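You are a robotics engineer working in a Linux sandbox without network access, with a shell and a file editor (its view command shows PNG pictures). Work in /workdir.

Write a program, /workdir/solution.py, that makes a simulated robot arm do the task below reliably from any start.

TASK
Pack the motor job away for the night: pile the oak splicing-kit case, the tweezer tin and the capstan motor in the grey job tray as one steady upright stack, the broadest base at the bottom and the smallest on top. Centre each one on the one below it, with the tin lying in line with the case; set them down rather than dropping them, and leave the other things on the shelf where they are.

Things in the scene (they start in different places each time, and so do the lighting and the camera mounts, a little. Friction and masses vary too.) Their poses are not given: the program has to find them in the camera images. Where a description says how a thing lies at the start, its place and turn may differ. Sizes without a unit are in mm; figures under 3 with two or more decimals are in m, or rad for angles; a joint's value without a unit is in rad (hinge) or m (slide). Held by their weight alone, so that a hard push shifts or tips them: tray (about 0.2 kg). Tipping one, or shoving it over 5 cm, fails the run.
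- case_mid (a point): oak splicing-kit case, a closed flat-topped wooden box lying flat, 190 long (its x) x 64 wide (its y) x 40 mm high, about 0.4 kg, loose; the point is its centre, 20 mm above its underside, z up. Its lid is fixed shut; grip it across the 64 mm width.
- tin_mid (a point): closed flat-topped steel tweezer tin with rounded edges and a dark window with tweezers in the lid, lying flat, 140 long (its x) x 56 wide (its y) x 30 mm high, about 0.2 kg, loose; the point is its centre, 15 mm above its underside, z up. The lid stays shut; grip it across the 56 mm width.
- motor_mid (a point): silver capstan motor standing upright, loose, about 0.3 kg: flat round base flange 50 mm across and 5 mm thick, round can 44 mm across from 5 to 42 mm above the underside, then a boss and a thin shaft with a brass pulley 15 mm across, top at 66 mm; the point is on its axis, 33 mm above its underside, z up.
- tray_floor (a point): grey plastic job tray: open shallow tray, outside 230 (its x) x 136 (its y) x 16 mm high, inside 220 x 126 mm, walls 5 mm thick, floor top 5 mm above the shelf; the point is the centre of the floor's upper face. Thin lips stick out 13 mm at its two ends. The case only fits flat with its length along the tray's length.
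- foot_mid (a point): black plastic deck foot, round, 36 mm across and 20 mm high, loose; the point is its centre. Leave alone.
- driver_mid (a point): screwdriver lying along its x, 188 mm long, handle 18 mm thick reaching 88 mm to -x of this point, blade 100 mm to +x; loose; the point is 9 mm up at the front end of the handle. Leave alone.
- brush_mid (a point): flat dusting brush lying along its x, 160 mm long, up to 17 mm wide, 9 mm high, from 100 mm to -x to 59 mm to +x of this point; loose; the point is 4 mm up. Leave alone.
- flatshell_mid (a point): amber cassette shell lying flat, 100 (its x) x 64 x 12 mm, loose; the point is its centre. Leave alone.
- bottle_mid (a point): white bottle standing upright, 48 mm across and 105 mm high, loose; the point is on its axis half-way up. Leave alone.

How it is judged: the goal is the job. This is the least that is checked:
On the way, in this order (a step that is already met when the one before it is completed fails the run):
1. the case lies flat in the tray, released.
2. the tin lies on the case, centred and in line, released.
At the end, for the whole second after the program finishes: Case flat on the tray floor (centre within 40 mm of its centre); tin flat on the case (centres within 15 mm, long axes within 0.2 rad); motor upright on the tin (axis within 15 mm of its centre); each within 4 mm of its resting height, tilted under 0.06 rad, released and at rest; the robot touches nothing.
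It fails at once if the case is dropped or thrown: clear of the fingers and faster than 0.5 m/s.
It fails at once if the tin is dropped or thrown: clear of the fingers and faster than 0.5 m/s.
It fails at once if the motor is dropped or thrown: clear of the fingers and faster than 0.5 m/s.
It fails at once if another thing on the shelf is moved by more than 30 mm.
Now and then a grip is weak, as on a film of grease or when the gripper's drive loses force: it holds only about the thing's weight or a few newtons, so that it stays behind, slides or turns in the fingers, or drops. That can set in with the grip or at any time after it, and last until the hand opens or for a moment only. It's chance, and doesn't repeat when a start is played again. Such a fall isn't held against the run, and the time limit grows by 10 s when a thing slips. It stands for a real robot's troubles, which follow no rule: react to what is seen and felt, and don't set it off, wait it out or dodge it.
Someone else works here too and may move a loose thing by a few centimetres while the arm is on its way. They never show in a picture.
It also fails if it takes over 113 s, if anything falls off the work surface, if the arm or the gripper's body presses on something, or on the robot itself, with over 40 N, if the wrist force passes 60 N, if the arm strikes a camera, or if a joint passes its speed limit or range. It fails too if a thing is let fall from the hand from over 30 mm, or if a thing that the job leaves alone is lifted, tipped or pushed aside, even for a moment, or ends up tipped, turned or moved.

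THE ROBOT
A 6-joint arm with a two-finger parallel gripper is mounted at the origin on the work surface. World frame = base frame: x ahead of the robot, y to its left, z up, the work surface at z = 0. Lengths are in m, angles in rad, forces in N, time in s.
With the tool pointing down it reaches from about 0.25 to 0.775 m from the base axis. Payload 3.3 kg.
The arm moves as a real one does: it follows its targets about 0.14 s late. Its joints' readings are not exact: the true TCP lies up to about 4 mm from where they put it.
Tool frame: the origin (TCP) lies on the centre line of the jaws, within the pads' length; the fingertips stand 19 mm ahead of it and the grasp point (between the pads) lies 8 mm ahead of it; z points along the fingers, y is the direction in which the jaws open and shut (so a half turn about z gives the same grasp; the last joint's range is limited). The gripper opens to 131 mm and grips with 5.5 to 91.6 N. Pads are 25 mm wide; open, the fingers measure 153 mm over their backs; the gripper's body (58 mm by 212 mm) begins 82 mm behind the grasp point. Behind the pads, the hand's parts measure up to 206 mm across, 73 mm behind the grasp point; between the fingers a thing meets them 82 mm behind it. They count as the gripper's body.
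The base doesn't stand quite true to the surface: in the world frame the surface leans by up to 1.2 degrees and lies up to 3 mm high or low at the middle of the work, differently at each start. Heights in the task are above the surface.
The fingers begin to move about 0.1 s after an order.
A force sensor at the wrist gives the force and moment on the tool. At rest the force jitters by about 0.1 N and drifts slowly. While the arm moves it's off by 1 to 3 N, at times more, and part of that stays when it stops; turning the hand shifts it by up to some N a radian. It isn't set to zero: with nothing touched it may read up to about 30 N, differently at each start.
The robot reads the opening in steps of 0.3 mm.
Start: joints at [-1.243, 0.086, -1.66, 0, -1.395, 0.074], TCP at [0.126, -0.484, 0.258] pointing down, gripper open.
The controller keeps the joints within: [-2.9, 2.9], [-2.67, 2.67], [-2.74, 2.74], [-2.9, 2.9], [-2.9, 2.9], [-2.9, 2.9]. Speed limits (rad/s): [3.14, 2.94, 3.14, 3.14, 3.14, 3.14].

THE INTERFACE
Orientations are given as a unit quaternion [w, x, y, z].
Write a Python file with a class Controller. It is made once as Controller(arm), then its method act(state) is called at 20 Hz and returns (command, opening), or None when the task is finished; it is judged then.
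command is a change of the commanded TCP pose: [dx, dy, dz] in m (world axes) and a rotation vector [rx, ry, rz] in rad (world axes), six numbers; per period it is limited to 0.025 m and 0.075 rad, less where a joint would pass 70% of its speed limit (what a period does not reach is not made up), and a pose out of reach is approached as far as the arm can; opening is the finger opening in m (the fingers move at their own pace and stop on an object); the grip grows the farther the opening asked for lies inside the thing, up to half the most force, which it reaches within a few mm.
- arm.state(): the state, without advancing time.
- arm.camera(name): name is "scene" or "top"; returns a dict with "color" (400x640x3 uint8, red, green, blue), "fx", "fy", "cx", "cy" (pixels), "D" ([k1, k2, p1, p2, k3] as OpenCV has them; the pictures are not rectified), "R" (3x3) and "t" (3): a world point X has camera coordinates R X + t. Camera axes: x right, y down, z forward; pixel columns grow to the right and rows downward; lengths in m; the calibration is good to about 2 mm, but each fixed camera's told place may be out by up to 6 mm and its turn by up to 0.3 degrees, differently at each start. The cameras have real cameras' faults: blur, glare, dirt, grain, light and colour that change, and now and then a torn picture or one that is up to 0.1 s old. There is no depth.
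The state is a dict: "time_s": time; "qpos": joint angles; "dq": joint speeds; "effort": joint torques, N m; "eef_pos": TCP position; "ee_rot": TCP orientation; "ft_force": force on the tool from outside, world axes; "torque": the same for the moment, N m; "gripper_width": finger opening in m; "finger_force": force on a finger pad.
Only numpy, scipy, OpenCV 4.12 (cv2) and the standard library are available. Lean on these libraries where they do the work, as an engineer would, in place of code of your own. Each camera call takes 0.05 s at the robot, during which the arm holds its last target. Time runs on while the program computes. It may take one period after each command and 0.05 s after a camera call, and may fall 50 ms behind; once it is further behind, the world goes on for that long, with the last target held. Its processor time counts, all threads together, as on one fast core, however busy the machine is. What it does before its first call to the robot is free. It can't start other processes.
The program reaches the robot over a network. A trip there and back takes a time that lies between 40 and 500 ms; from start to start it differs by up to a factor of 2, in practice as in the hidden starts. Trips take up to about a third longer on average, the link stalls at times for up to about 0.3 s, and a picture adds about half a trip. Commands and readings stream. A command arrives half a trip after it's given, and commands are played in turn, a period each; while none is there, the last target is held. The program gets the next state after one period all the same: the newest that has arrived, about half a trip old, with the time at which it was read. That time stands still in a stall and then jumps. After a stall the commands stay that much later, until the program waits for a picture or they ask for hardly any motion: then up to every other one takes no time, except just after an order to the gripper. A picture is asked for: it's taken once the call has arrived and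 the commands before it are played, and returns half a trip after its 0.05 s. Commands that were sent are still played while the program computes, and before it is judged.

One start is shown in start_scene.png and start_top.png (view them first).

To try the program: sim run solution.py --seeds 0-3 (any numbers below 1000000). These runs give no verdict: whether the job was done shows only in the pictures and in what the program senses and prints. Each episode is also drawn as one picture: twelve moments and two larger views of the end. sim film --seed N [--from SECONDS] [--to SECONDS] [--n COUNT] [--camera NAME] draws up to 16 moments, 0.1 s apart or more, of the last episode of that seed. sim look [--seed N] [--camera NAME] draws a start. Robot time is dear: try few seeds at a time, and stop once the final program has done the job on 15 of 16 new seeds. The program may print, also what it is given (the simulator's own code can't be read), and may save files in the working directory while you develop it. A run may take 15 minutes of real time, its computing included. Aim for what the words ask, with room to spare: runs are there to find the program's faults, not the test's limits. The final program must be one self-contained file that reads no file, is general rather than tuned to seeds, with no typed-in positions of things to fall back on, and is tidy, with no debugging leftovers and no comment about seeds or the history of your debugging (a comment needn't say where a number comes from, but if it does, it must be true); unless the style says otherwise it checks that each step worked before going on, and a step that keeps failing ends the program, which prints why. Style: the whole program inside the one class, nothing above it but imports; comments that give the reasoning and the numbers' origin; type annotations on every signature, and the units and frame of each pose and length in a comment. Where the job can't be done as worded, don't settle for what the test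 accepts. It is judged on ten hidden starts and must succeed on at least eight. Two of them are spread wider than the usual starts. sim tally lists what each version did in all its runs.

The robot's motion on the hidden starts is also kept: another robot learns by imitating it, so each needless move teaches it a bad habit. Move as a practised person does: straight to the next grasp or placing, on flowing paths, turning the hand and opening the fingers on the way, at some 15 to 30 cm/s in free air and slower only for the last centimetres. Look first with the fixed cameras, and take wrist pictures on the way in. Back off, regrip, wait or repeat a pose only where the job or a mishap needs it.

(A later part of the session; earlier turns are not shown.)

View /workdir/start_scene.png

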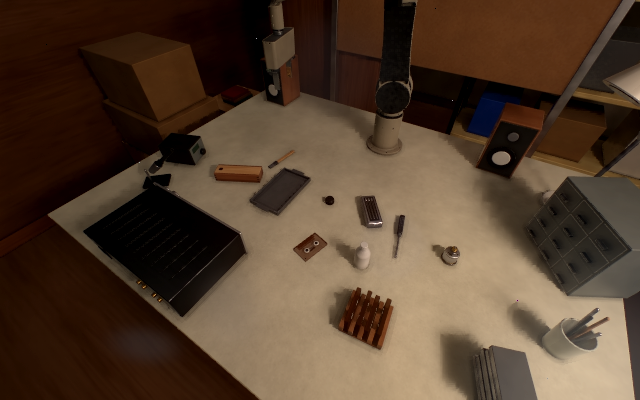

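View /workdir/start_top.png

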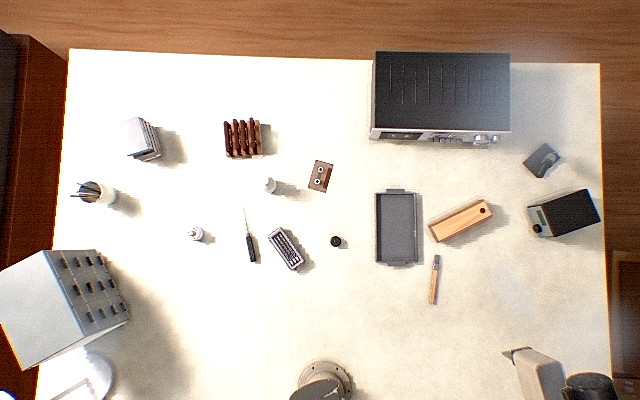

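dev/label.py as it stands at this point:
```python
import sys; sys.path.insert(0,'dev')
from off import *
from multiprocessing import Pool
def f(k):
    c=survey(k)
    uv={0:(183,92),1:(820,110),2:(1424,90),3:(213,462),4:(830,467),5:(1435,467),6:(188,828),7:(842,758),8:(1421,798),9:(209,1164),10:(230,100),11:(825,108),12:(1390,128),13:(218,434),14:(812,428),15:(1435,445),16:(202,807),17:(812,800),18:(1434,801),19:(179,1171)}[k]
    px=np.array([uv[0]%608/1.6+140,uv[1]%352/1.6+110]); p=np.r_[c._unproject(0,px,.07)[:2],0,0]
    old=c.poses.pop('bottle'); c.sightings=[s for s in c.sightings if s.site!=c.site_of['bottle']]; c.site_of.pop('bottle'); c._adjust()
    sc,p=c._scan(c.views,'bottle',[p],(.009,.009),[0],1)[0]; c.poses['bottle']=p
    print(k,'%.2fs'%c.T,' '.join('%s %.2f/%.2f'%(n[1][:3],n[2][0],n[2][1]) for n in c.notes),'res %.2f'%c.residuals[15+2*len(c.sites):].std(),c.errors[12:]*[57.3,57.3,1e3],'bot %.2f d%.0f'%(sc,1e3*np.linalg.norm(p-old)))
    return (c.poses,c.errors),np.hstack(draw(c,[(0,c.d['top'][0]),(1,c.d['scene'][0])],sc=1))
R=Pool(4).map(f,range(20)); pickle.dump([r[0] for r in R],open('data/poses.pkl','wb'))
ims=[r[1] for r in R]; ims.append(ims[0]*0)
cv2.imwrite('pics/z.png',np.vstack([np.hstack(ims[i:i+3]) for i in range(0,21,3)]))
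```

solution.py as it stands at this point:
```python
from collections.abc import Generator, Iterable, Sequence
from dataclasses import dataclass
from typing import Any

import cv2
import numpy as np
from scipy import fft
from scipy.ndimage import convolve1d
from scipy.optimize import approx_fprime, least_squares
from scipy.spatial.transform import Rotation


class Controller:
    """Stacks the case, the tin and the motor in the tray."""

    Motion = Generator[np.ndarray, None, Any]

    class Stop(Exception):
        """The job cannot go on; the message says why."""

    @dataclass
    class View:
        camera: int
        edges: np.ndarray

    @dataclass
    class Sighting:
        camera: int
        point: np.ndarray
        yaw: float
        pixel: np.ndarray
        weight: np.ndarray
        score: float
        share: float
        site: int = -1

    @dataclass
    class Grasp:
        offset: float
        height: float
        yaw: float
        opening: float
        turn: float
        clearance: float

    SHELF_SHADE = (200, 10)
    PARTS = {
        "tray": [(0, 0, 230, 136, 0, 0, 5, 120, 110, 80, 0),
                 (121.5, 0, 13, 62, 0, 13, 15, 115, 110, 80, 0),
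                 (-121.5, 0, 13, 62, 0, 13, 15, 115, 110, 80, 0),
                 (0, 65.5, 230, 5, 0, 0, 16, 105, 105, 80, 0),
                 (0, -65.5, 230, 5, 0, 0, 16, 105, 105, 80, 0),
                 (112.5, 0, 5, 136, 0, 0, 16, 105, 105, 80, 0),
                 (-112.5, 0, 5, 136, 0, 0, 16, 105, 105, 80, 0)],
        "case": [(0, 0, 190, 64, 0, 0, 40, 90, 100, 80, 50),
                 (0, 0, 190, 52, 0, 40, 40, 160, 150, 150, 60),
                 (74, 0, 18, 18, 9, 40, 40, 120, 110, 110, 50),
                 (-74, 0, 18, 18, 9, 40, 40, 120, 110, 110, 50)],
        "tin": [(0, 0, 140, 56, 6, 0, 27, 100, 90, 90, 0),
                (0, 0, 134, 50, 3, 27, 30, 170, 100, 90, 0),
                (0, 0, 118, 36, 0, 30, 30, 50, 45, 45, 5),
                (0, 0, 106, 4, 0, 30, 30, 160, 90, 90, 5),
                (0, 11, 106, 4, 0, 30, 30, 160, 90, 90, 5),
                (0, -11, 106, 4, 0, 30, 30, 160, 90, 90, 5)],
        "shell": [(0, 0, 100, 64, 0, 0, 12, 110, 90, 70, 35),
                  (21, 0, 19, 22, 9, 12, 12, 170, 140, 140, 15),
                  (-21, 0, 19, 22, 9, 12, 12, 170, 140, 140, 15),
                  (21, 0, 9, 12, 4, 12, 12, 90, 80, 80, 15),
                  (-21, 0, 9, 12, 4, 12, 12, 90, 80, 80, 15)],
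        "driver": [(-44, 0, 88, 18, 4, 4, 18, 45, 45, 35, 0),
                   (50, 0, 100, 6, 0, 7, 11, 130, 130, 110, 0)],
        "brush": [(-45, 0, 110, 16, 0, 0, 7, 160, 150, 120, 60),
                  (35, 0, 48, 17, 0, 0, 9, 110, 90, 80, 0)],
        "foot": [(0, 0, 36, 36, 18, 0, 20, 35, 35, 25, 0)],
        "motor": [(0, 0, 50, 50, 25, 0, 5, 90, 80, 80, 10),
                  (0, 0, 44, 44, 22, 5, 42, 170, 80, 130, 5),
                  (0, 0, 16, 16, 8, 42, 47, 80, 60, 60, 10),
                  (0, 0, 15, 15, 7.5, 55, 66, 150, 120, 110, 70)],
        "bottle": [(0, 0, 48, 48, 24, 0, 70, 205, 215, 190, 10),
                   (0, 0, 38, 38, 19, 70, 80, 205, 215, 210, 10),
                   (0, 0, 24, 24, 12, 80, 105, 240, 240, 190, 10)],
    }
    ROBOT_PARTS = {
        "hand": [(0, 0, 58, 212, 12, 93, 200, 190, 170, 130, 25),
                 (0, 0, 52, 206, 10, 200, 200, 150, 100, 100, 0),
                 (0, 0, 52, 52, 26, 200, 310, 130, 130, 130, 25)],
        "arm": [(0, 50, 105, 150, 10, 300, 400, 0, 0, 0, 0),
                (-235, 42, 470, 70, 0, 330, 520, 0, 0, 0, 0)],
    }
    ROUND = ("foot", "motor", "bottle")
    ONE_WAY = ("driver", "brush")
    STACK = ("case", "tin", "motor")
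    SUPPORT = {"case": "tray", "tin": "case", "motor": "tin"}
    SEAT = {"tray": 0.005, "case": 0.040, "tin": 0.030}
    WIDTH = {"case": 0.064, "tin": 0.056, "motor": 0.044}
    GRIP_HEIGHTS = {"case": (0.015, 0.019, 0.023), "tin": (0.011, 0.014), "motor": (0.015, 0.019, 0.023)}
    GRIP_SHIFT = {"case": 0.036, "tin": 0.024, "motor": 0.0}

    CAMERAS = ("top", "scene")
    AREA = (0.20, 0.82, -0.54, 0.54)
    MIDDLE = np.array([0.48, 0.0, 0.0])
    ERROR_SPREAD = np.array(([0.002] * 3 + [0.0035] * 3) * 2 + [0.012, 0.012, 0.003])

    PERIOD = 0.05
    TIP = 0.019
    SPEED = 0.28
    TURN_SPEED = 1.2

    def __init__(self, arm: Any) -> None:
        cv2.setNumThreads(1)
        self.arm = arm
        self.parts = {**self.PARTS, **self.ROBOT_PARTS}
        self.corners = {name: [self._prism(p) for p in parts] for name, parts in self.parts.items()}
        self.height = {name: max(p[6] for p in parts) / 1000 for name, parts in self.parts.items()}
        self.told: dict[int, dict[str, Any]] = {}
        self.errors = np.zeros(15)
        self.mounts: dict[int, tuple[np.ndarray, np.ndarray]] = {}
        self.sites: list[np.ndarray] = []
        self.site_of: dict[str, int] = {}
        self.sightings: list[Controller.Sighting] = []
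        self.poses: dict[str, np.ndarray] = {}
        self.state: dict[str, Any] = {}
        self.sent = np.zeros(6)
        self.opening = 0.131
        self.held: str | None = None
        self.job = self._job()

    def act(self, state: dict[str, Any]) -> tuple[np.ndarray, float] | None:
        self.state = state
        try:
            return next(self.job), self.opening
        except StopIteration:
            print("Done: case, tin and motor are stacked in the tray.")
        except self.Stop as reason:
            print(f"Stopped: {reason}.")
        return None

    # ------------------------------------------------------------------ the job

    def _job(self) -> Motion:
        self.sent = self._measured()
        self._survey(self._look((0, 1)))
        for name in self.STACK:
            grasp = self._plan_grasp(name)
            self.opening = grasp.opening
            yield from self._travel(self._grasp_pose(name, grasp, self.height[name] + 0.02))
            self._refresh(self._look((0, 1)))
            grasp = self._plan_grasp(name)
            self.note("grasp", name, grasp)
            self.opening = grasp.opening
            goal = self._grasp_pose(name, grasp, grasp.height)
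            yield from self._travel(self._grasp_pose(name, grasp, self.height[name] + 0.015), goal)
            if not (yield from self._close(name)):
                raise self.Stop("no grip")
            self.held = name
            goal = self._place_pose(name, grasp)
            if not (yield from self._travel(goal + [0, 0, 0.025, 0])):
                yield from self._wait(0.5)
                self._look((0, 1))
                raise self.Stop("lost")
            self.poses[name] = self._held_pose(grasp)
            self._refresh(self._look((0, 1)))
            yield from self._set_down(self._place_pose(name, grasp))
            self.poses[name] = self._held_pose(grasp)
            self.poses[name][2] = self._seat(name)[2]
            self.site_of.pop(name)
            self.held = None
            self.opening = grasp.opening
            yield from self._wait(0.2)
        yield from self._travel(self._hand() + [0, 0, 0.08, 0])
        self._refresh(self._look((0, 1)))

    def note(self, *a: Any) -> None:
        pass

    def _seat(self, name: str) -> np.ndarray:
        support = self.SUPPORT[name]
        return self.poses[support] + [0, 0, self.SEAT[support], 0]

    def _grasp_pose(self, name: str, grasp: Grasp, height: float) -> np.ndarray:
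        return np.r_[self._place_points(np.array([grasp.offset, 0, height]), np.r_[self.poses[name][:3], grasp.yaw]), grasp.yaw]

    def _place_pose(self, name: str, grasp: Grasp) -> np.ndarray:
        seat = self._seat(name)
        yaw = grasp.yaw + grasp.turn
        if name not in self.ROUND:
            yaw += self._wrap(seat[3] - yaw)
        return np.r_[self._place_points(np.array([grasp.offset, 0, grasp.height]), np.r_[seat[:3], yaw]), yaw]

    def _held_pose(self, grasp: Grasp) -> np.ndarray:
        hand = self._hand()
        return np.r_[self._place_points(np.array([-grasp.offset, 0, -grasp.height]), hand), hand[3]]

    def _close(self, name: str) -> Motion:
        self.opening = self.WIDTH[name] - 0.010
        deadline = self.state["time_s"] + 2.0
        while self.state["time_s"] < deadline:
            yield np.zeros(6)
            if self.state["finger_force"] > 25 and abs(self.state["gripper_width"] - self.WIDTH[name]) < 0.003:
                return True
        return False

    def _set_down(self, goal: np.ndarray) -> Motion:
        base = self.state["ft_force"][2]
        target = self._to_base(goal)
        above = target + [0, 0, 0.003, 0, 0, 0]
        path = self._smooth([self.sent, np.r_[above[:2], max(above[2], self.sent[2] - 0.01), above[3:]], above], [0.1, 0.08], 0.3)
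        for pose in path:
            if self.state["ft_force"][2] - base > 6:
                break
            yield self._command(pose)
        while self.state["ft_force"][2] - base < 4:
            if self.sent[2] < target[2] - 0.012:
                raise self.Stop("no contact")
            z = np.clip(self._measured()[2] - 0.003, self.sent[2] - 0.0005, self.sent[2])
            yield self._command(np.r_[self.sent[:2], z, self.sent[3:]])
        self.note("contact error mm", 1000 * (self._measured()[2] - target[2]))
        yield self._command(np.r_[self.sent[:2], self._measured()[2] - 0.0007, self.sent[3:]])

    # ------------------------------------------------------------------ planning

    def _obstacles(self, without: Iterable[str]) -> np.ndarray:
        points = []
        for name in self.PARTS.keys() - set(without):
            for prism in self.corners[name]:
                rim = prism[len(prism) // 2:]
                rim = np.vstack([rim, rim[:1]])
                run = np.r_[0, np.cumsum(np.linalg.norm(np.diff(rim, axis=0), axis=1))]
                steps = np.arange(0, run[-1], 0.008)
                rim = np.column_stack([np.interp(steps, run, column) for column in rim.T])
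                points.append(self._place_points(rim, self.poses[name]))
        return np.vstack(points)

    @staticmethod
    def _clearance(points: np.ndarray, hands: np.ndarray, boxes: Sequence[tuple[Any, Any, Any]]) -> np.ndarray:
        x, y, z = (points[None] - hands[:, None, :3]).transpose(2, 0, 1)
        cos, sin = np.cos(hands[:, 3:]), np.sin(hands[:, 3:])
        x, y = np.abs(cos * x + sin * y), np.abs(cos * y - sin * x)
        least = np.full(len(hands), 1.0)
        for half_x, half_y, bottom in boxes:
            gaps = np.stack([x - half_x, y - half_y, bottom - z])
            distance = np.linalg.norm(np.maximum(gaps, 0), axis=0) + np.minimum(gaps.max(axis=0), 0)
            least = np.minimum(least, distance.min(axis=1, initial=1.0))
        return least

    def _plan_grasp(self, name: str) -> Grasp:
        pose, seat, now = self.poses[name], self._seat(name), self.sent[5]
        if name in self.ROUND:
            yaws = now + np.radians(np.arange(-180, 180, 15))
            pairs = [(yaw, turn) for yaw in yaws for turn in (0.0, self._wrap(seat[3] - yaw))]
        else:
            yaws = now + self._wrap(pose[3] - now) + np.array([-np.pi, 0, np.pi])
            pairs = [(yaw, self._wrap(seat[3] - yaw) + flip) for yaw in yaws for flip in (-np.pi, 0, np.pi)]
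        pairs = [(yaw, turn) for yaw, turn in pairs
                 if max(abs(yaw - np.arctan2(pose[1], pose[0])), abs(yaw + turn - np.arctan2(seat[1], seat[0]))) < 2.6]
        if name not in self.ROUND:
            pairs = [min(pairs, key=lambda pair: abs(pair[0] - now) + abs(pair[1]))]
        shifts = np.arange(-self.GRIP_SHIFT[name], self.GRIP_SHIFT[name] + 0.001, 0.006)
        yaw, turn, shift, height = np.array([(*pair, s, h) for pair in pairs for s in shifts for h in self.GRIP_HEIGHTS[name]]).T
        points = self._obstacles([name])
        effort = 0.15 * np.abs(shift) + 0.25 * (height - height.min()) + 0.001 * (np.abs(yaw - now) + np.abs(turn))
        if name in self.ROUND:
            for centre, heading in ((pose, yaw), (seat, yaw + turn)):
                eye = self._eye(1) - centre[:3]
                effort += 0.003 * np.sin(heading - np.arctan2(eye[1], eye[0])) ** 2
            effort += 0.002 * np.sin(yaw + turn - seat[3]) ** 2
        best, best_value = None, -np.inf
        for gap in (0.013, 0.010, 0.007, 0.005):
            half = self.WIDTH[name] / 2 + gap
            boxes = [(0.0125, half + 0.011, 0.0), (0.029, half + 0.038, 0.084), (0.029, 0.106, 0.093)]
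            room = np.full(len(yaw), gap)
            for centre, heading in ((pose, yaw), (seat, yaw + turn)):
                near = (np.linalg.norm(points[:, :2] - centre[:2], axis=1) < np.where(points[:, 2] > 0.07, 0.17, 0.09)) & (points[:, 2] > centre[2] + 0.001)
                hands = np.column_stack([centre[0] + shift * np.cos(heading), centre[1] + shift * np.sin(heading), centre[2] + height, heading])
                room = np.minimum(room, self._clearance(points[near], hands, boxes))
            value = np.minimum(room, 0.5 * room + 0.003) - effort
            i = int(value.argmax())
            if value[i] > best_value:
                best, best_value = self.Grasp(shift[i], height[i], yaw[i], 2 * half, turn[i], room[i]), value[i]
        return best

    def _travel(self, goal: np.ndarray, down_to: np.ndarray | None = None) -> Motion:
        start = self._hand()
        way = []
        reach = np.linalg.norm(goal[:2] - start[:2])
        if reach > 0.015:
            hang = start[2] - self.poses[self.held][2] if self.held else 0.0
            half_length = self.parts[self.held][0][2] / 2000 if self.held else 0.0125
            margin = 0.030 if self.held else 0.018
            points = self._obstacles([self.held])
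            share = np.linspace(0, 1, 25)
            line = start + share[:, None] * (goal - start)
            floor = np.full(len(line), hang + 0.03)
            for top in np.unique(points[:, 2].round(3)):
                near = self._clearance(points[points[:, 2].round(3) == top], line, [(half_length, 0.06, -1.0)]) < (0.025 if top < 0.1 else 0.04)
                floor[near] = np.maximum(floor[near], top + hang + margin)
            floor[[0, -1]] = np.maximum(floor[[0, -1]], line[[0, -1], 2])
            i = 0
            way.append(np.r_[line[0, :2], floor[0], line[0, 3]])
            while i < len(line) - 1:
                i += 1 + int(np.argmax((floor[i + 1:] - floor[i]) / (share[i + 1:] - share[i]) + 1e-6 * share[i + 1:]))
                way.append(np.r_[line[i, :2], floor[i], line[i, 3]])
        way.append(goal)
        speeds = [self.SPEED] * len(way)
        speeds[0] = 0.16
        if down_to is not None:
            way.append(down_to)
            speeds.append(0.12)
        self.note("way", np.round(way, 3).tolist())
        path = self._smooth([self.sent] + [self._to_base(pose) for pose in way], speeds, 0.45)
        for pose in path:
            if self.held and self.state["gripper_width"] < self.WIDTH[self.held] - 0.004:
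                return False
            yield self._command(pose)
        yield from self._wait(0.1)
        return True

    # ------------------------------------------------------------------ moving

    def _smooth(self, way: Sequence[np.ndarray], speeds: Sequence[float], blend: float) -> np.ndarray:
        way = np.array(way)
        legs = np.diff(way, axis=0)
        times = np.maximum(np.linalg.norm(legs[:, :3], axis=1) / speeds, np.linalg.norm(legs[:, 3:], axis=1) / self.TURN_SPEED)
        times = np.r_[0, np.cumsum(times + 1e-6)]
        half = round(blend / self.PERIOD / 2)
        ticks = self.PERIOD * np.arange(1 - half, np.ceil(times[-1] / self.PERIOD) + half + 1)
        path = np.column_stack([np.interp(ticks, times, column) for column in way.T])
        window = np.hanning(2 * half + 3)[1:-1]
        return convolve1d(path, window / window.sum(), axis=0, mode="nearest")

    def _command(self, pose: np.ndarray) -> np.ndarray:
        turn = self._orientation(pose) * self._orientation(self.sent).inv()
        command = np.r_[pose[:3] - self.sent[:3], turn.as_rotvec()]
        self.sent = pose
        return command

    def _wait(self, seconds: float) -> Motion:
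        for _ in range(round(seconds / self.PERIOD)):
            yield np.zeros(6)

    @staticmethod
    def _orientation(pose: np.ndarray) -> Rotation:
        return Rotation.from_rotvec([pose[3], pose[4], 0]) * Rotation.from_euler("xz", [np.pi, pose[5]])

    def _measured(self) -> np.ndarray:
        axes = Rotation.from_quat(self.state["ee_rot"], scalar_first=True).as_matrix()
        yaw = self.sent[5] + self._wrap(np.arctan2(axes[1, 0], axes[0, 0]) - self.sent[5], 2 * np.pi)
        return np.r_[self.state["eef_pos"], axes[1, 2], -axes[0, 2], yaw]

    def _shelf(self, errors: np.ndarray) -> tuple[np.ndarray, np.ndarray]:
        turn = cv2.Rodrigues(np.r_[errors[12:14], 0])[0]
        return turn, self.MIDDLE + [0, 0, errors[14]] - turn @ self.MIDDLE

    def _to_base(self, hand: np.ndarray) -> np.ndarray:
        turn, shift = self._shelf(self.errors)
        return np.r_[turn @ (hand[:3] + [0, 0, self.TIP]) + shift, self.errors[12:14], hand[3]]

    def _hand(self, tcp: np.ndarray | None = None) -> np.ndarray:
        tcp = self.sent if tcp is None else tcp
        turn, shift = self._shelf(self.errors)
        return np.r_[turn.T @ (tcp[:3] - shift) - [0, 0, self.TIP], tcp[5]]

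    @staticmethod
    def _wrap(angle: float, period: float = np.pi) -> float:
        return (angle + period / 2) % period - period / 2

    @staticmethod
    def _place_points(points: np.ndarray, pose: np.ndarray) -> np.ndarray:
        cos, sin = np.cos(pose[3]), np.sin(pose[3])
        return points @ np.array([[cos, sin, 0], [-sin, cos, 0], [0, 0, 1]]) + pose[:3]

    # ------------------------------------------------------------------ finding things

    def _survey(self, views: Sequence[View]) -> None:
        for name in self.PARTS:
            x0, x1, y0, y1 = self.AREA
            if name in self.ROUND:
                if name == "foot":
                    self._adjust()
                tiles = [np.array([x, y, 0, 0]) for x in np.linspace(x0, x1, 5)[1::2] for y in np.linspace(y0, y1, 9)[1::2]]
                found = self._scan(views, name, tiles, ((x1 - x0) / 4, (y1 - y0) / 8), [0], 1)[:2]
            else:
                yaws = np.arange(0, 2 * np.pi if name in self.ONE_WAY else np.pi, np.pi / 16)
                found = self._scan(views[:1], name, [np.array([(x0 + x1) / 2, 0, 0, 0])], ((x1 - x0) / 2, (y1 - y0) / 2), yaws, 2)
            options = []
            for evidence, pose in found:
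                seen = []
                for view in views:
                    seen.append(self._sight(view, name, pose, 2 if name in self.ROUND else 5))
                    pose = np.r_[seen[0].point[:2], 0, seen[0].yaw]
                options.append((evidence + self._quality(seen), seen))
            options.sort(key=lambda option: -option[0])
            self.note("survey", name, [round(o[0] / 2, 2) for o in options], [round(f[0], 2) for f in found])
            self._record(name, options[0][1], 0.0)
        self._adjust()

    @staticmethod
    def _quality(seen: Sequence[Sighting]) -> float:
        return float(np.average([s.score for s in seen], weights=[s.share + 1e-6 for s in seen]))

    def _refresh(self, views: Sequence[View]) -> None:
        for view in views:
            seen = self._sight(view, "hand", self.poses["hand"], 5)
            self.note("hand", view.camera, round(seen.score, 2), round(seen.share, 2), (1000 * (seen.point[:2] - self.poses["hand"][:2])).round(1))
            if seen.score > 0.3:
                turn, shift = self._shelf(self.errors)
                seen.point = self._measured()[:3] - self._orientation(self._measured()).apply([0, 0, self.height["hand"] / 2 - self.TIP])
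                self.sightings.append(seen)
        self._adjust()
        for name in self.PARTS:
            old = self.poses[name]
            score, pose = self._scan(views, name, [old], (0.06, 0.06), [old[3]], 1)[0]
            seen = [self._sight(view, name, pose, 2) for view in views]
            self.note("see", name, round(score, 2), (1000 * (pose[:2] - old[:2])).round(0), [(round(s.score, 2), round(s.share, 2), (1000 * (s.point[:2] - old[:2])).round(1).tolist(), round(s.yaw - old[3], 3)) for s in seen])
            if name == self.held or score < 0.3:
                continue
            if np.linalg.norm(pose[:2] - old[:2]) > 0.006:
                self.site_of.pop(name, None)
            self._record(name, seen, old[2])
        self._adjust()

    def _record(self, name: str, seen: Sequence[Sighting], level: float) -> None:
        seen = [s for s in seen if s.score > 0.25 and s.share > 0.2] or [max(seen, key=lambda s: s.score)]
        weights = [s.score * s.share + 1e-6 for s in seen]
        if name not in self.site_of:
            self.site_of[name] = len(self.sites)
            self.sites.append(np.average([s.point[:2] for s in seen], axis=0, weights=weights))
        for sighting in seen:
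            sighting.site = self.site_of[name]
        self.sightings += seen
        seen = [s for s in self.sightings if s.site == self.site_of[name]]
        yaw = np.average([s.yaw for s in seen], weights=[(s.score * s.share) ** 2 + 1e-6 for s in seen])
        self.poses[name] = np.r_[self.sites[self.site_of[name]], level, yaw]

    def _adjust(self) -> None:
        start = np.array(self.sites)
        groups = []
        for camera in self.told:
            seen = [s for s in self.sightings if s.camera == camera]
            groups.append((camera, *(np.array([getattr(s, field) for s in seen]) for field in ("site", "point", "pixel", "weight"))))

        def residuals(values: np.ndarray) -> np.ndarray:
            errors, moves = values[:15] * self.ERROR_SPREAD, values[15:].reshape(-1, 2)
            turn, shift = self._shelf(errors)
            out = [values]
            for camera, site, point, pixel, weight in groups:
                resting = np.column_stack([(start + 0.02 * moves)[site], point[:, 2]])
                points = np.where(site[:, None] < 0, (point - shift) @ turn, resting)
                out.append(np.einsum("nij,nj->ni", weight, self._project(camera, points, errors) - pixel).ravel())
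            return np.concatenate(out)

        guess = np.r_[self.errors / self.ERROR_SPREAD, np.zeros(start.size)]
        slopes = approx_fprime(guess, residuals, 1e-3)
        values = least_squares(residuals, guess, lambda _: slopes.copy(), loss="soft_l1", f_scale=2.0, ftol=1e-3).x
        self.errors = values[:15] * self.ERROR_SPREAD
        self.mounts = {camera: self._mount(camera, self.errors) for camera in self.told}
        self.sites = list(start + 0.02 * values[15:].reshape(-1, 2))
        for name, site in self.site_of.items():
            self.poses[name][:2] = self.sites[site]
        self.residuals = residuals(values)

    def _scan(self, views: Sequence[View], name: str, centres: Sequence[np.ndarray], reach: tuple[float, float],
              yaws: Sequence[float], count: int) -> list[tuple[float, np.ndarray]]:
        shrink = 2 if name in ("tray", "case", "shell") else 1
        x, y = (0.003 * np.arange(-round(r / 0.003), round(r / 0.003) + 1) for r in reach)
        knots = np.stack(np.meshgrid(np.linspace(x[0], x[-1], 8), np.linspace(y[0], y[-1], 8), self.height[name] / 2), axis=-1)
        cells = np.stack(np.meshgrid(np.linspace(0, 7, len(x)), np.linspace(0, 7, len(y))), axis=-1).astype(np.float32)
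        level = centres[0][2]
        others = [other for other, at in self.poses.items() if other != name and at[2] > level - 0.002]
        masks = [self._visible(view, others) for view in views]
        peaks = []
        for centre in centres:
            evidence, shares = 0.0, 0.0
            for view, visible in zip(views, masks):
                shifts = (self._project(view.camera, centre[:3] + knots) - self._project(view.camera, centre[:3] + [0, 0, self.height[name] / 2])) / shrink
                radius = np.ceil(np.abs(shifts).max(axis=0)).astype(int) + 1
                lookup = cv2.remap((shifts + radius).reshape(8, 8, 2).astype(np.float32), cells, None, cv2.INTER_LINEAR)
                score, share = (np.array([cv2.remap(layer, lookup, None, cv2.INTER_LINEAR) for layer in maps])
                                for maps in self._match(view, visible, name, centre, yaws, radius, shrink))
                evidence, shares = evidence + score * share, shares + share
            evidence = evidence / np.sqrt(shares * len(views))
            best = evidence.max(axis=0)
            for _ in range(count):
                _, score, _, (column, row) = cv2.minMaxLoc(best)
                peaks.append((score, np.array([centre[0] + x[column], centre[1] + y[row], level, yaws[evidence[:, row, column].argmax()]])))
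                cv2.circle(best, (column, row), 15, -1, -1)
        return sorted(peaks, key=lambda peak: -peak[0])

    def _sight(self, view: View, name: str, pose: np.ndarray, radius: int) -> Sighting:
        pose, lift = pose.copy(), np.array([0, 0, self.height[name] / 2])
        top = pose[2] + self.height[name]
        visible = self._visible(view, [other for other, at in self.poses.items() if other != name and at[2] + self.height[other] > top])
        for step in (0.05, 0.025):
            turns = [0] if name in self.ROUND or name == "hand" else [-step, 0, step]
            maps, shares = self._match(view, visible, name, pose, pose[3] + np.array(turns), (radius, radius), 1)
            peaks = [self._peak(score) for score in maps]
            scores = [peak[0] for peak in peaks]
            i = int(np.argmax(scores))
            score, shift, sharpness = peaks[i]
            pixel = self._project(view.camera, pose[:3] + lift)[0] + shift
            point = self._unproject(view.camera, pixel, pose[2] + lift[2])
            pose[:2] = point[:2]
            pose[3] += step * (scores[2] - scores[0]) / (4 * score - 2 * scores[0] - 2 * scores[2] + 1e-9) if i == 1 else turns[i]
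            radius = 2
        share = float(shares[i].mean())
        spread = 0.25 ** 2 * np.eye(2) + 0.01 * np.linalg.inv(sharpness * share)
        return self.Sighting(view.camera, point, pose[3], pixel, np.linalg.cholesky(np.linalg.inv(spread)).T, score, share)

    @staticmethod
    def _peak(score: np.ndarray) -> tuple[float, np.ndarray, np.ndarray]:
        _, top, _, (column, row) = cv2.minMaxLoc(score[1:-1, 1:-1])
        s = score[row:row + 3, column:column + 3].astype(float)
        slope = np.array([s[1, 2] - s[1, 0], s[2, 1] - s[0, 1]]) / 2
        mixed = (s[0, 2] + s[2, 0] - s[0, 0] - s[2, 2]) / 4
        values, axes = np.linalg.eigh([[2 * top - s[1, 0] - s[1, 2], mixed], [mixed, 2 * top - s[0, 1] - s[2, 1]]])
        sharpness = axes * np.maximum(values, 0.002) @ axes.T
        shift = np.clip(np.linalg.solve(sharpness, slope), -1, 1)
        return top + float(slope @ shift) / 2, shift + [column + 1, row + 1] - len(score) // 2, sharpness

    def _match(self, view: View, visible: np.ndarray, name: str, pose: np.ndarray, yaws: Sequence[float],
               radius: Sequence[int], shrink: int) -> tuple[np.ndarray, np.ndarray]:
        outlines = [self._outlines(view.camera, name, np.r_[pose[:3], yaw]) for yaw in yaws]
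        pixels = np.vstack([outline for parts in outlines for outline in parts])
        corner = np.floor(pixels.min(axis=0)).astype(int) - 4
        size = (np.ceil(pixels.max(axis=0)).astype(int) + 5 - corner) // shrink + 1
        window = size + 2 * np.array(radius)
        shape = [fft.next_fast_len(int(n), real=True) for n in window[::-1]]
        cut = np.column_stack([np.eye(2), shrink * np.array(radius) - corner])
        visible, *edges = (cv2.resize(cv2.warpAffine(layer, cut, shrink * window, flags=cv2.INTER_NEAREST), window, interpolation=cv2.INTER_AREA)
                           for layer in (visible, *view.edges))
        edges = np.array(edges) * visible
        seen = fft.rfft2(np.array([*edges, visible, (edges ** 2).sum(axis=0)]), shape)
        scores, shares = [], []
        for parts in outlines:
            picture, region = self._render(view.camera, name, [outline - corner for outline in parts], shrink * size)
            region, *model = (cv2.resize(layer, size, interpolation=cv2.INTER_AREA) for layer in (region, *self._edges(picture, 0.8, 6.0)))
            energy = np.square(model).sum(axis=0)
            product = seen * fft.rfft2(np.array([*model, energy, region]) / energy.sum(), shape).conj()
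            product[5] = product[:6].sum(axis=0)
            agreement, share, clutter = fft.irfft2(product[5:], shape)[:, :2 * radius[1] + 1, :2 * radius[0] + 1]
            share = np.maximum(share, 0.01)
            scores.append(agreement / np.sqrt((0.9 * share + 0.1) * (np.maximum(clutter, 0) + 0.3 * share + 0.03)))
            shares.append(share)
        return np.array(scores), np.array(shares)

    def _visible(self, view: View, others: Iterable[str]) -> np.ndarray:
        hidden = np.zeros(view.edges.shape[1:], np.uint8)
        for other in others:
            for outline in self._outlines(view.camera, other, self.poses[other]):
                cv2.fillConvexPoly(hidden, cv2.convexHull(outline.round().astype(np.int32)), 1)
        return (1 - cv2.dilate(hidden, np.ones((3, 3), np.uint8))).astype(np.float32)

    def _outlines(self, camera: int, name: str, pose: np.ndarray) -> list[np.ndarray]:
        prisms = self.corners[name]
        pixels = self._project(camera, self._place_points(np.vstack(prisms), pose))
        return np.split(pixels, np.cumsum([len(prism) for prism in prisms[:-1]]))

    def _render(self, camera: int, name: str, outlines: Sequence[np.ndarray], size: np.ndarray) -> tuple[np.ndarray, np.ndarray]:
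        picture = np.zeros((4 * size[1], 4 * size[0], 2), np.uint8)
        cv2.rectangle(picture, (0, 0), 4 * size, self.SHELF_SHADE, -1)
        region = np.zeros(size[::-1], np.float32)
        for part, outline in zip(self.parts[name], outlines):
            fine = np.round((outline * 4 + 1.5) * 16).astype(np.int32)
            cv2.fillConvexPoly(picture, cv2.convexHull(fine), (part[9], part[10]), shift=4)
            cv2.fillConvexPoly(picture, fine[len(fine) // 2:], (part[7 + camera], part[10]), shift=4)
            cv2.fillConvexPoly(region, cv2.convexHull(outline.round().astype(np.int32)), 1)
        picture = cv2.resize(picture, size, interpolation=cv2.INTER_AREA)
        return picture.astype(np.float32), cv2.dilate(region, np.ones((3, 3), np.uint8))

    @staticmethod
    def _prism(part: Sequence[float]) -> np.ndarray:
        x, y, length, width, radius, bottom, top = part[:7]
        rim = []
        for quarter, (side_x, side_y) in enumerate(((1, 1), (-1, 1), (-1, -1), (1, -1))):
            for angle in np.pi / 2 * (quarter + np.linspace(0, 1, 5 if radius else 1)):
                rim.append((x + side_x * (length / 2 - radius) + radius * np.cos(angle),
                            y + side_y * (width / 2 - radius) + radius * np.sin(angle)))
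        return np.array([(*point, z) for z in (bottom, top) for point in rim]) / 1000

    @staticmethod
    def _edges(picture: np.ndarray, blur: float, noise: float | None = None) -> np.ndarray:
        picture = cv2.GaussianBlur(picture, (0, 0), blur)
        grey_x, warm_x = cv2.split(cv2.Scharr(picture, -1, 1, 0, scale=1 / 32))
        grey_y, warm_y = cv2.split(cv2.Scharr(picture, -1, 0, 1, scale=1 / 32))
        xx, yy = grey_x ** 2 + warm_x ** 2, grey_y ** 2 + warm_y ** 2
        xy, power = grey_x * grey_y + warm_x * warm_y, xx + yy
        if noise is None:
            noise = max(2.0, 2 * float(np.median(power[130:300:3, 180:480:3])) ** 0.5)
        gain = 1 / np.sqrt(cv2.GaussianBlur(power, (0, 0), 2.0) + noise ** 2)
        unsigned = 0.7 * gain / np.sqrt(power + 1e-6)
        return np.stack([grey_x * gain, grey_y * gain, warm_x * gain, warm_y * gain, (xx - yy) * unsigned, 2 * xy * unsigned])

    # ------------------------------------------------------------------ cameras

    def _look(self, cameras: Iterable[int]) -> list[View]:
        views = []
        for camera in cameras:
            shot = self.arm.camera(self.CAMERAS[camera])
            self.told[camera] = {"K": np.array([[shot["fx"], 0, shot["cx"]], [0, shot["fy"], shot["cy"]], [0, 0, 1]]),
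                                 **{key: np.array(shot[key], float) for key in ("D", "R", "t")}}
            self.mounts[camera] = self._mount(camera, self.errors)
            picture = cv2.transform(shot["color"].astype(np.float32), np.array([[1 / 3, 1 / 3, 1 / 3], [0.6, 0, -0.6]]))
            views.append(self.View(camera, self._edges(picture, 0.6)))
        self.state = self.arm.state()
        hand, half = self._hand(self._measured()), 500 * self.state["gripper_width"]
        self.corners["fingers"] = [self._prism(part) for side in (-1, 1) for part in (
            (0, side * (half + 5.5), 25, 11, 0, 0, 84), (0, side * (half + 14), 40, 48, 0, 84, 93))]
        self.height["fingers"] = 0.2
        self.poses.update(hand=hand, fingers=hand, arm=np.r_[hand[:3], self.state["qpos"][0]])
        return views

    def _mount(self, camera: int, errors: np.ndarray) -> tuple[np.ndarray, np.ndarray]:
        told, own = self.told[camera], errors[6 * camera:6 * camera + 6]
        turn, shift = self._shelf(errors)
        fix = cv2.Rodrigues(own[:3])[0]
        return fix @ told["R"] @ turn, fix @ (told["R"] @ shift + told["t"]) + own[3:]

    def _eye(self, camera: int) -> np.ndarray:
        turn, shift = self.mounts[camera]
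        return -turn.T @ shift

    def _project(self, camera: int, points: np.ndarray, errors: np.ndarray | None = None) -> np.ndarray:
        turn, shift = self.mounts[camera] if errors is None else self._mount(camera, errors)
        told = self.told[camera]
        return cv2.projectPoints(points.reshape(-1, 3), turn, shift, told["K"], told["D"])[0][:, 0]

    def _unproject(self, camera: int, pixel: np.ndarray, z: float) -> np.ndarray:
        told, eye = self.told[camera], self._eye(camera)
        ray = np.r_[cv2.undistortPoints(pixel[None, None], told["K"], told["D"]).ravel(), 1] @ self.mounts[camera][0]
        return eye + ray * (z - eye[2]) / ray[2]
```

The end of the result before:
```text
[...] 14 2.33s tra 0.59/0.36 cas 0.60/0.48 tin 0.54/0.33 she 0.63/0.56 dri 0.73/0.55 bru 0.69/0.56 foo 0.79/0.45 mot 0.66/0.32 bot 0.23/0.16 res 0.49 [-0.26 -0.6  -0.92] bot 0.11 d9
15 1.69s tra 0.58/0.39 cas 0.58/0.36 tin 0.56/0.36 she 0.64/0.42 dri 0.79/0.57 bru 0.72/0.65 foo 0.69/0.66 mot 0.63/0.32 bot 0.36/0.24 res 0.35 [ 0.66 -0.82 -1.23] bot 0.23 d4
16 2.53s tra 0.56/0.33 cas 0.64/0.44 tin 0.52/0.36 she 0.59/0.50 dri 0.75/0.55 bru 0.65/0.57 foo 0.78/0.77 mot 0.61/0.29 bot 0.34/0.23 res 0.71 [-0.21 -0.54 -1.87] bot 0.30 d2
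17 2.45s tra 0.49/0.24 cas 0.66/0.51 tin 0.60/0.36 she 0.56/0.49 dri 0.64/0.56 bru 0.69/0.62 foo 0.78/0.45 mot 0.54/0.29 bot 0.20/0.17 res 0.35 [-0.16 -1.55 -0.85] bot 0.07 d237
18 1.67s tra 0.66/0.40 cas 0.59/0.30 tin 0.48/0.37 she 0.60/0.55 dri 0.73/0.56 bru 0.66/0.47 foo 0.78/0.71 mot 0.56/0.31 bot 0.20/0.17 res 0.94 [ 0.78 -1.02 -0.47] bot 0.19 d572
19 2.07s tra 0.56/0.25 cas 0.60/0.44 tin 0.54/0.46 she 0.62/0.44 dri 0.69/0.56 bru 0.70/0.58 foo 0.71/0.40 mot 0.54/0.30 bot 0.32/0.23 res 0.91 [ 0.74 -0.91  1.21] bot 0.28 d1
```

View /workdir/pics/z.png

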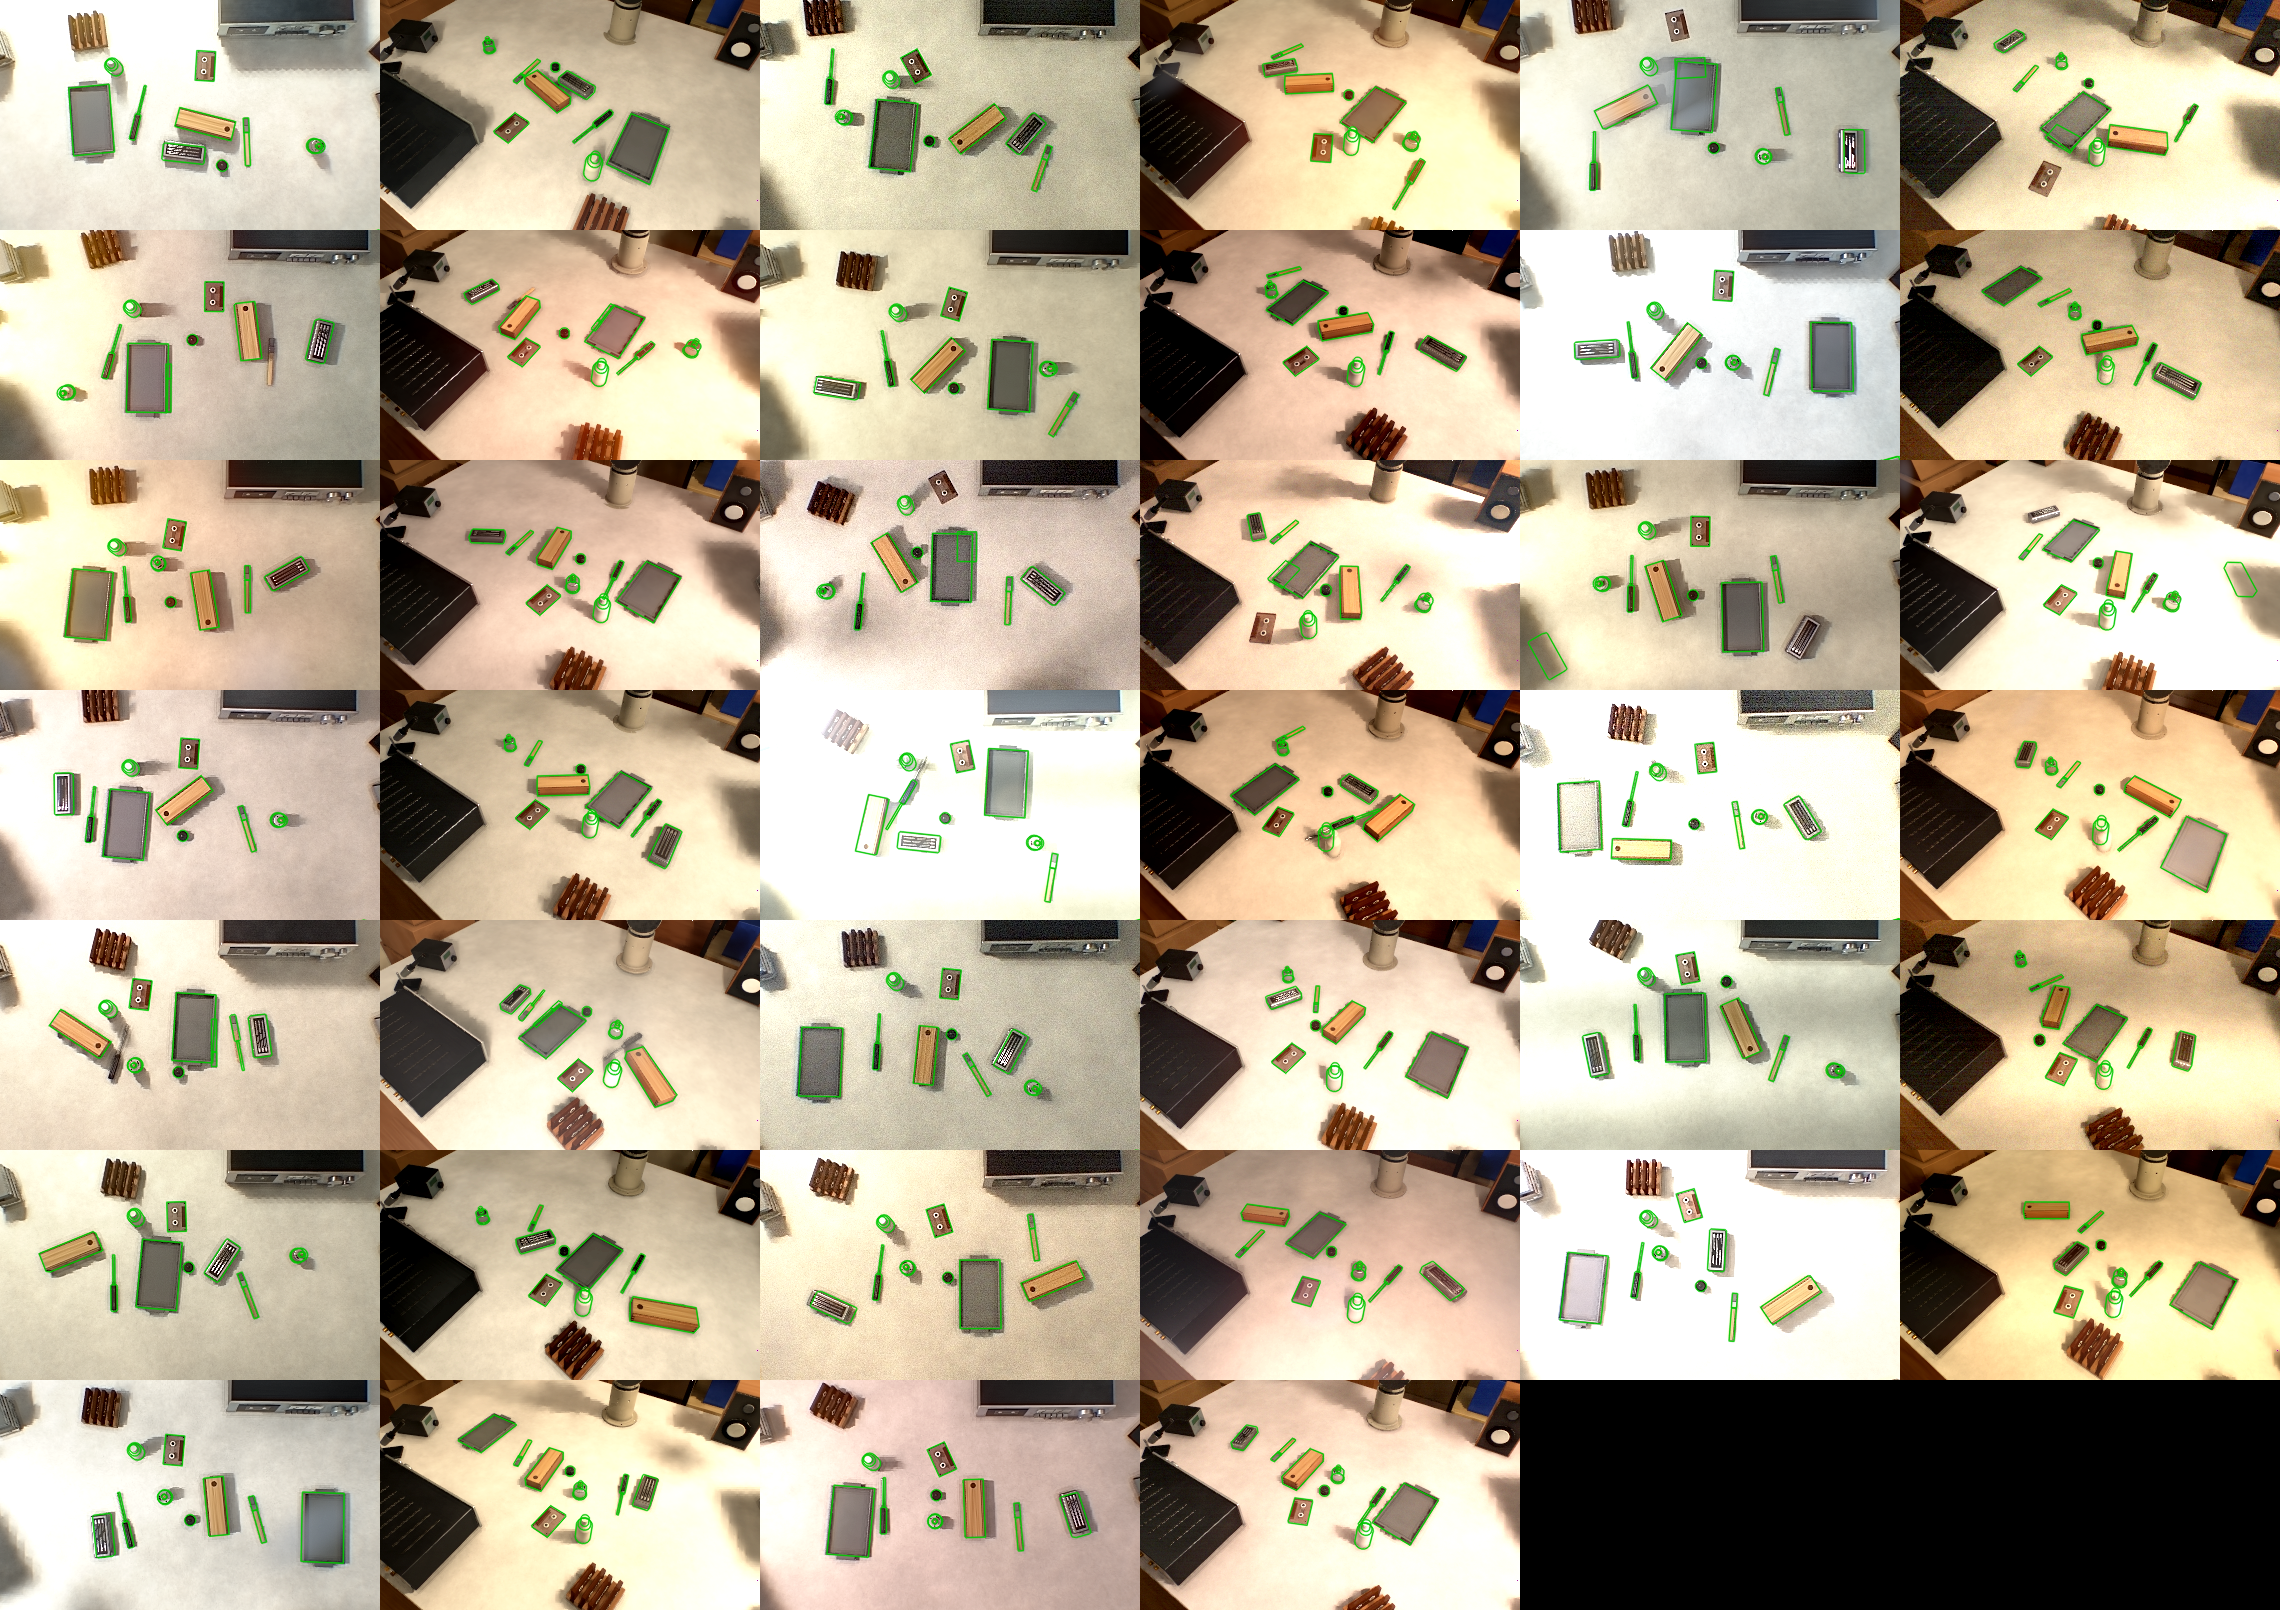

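```bash
cd /workdir; export OPENBLAS_NUM_THREADS=1; cat > dev/ed.py <<'E'
import re
class Ed:
    def __init__(s): s.s=open('solution.py').read()
    def fn(s,name,new):
        m=re.search(r'(    @staticmethod\n)?    def %s\(.*?(?=\n    (def |@|# ---)|\Z)'%name,s.s,re.S)
        s.s=s.s[:m.start()]+new.strip('\n')+'\n'+s.s[m.end():]
    def r(s,a,b):
        assert a in s.s,a
        s.s=s.s.replace(a,b)
    def save(s): open('solution.py','w').write(s.s)
E
python3 - <<'E'
import sys; sys.path.insert(0,'dev')
from ed import Ed
e=Ed()
e.fn('_match','''
    def _match(self, view: View, visible: np.ndarray, name: str, pose: np.ndarray, yaws: Sequence[float],
               radius: Sequence[int], shrink: int) -> tuple[np.ndarray, np.ndarray]:
        outlines = [self._outlines(view.camera, name, np.r_[pose[:3], yaw]) for yaw in yaws]
        pixels = np.vstack([outline for parts in outlines for outline in parts]) / shrink
        corner = np.floor(pixels.min(axis=0)).astype(int) - 3
        size = np.ceil(pixels.max(axis=0)).astype(int) + 4 - corner
        window = size + 2 * np.array(radius)
        shape = [fft.next_fast_len(int(n), real=True) for n in window[::-1]]
        cut = np.column_stack([np.eye(2), radius - corner])
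        visible, *edges = (cv2.warpAffine(layer, cut, window, flags=cv2.INTER_NEAREST)
                           for layer in (visible[::shrink, ::shrink], *view.edges[shrink]))
        trust = np.float32([self.SIGNED if name == "bottle" else 1] * 4 + [self.UNS] * 2)[:, None, None]
        edges = trust * edges * visible
        seen = fft.rfft2(np.array([*edges, visible, (edges ** 2).sum(axis=0)]), shape)
        scores, shares = [], []
        for parts in outlines:
            picture, region = self._render(view.camera, name, [outline / shrink - corner for outline in parts], size)
            model = trust * self._edges(picture, self.BLUR[shrink], 6.0)
            energy = (model ** 2).sum(axis=0)
            product = seen * fft.rfft2(np.array([*model, energy, region]) / energy.sum(), shape).conj()
            product[5] = product[:6].sum(axis=0)
            agreement, share, clutter = fft.irfft2(product[5:], shape)[:, :2 * radius[1] + 1, :2 * radius[0] + 1]
            share = np.maximum(share, 0.01)
            scores.append(agreement / np.sqrt((0.9 * share + 0.1) * (np.maximum(clutter, 0) + 0.3 * share + 0.03)))
            shares.append(share)
        return np.array(scores), np.array(shares)
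''')
e.r('shrink = 2 if name in ("tray", "case", "shell") else 1','shrink = 1 if name in self.ROUND else 2')
e.r("self.View(camera, self._edges(picture, 0.6))","self.View(camera, {1: self._edges(picture, 0.6), 2: self._edges(cv2.pyrDown(picture), 0.3, 4.0)})")
e.r("view.edges.shape[1:]","view.edges[1].shape[1:]")
e.r("        edges: np.ndarray","        edges: dict[int, np.ndarray]")
e.r("    PERIOD =","    SIGNED = 0.4\n    UNS = 1.0\n    BLUR = {1: 0.8, 2: 0.55}\n    PERIOD =")
e.r('''[(0, 0, 48, 48, 24, 0, 70, 205, 215, 190, 10),
                   (0, 0, 38, 38, 19, 70, 80, 205, 215, 210, 10),
                   (0, 0, 24, 24, 12, 80, 105, 240, 240, 190, 10)]''','''[(0, 0, 48, 48, 24, 0, 70, 160, 160, 160, 10),
                   (0, 0, 38, 38, 19, 70, 80, 160, 160, 160, 10),
                   (0, 0, 24, 24, 12, 80, 105, 240, 240, 160, 10)]''')
e.r("yaws, 2)","yaws, 3)")
e.save()
E
sed -i 's/(.009,.009)/(.021,.021)/' dev/label.py; python3 dev/label.py | sort -n
```

```text
0 2.27s tra 0.67/0.41 cas 0.62/0.48 tin 0.54/0.42 she 0.70/0.39 dri 0.76/0.56 bru 0.75/0.62 foo 0.80/0.48 mot 0.67/0.34 bot 0.35/0.31 res 0.83 [-0.41 -0.12 -1.31] bot 0.35 d1
1 2.04s tra 0.58/0.26 cas 0.62/0.47 tin 0.64/0.39 she 0.65/0.46 dri 0.71/0.51 bru 0.67/0.54 foo 0.75/0.54 mot 0.51/0.28 bot 0.31/0.24 res 0.40 [ 1.07 -0.64 -0.32] bot 0.29 d2
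2 2.31s tra 0.52/0.28 cas 0.65/0.50 tin 0.53/0.38 she 0.52/0.50 dri 0.73/0.55 bru 0.72/0.63 foo 0.75/0.48 mot 0.47/0.30 bot 0.31/0.24 res 1.73 [ 1.1  -0.31  2.1 ] bot 0.29 d2
3 2.11s tra 0.60/0.30 cas 0.56/0.33 tin 0.61/0.44 she 0.69/0.46 dri 0.71/0.55 bru 0.57/0.54 foo 0.76/0.45 mot 0.57/0.31 bot 0.33/0.23 res 0.47 [ 0.21 -0.74 -1.08] bot 0.33 d1
4 2.33s tra 0.69/0.44 cas 0.64/0.48 tin 0.58/0.56 she 0.66/0.46 dri 0.76/0.54 bru 0.71/0.56 foo 0.73/0.47 mot 0.56/0.37 bot 0.34/0.27 res 0.59 [ 0.51 -0.95  0.31] bot 0.34 d1
5 1.84s tra 0.65/0.43 cas 0.54/0.33 tin 0.57/0.41 she 0.66/0.54 dri 0.71/0.58 bru 0.70/0.60 foo 0.72/0.70 mot 0.63/0.33 bot 0.31/0.31 res 0.59 [ 1.36 -0.16  0.19] bot 0.29 d2
6 2.16s tra 0.58/0.33 cas 0.64/0.49 tin 0.69/0.49 she 0.68/0.47 dri 0.65/0.61 bru 0.75/0.66 foo 0.78/0.51 mot 0.54/0.36 bot 0.31/0.24 res 0.36 [0.24 0.22 0.97] bot 0.33 d0
7 1.49s tra 0.60/0.28 cas 0.68/0.46 tin 0.67/0.34 she 0.43/0.43 dri 0.72/0.53 bru 0.70/0.61 foo 0.69/0.43 mot 0.53/0.27 bot 0.24/0.23 res 0.87 [ 0.3   0.02 -0.89] bot 0.27 d380
8 1.90s tra 0.61/0.32 cas 0.62/0.38 tin 0.57/0.42 she 0.68/0.50 dri 0.70/0.54 bru 0.68/0.58 foo 0.71/0.57 mot 0.53/0.44 bot 0.30/0.26 res 0.42 [-0.19 -0.13 -0.95] bot 0.29 d0
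9 2.08s tra 0.58/0.30 cas 0.57/0.43 tin 0.51/0.47 she 0.69/0.53 dri 0.71/0.58 bru 0.68/0.56 foo 0.75/0.43 mot 0.60/0.32 bot 0.35/0.24 res 0.95 [ 0.45  0.06 -0.35] bot 0.34 d1
10 1.69s tra 0.63/0.39 cas 0.55/0.33 tin 0.62/0.40 she 0.64/0.46 dri 0.57/0.55 bru 0.60/0.53 foo 0.77/0.71 mot 0.52/0.29 bot 0.26/0.18 res 0.45 [-0.22 -0.19 -0.95] bot 0.18 d4
11 1.82s tra 0.49/0.26 cas 0.57/0.46 tin 0.68/0.38 she 0.67/0.53 dri 0.71/0.56 bru 0.74/0.64 foo 0.76/0.45 mot 0.54/0.47 bot 0.28/0.20 res 0.32 [-0.16  0.01  0.54] bot 0.24 d3
12 2.17s tra 0.62/0.43 cas 0.64/0.51 tin 0.62/0.45 she 0.66/0.52 dri 0.63/0.63 bru 0.76/0.65 foo 0.72/0.43 mot 0.49/0.30 bot 0.34/0.32 res 0.45 [-0.51 -0.58 -0.53] bot 0.35 d2
13 1.96s tra 0.63/0.41 cas 0.60/0.47 tin 0.54/0.41 she 0.67/0.47 dri 0.76/0.61 bru 0.71/0.62 foo 0.71/0.47 mot 0.60/0.33 bot 0.39/0.26 res 1.67 [0.29 0.01 0.59] bot 0.38 d1
14 1.61s tra 0.64/0.39 cas 0.62/0.48 tin 0.57/0.40 she 0.69/0.57 dri 0.74/0.57 bru 0.71/0.59 foo 0.79/0.45 mot 0.66/0.31 bot 0.31/0.21 res 0.49 [-0.25 -0.57 -0.91] bot 0.30 d2
15 1.53s tra 0.63/0.30 cas 0.63/0.45 tin 0.60/0.43 she 0.68/0.48 dri 0.80/0.63 bru 0.74/0.65 foo 0.69/0.66 mot 0.63/0.32 bot 0.38/0.19 res 0.35 [ 0.66 -0.82 -1.23] bot 0.36 d1
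16 1.36s tra 0.62/0.36 cas 0.66/0.44 tin 0.60/0.54 she 0.67/0.53 dri 0.76/0.56 bru 0.70/0.63 foo 0.79/0.77 mot 0.60/0.29 bot 0.37/0.19 res 0.66 [-0.21 -0.46 -1.92] bot 0.35 d2
17 1.65s tra 0.54/0.27 cas 0.68/0.52 tin 0.63/0.38 she 0.62/0.53 dri 0.69/0.58 bru 0.72/0.66 foo 0.78/0.45 mot 0.54/0.29 bot 0.24/0.19 res 0.35 [-0.15 -1.55 -0.85] bot 0.26 d171
18 1.49s tra 0.69/0.42 cas 0.64/0.47 tin 0.59/0.51 she 0.66/0.52 dri 0.76/0.60 bru 0.71/0.60 foo 0.78/0.69 mot 0.56/0.33 bot 0.34/0.31 res 0.27 [ 0.75 -0.53 -0.87] bot 0.34 d1
19 1.68s tra 0.61/0.31 cas 0.64/0.46 tin 0.59/0.52 she 0.68/0.55 dri 0.74/0.59 bru 0.74/0.63 foo 0.72/0.56 mot 0.53/0.30 bot 0.38/0.17 res 1.72 [ 0.54 -0.47  1.03] bot 0.37 d2
```

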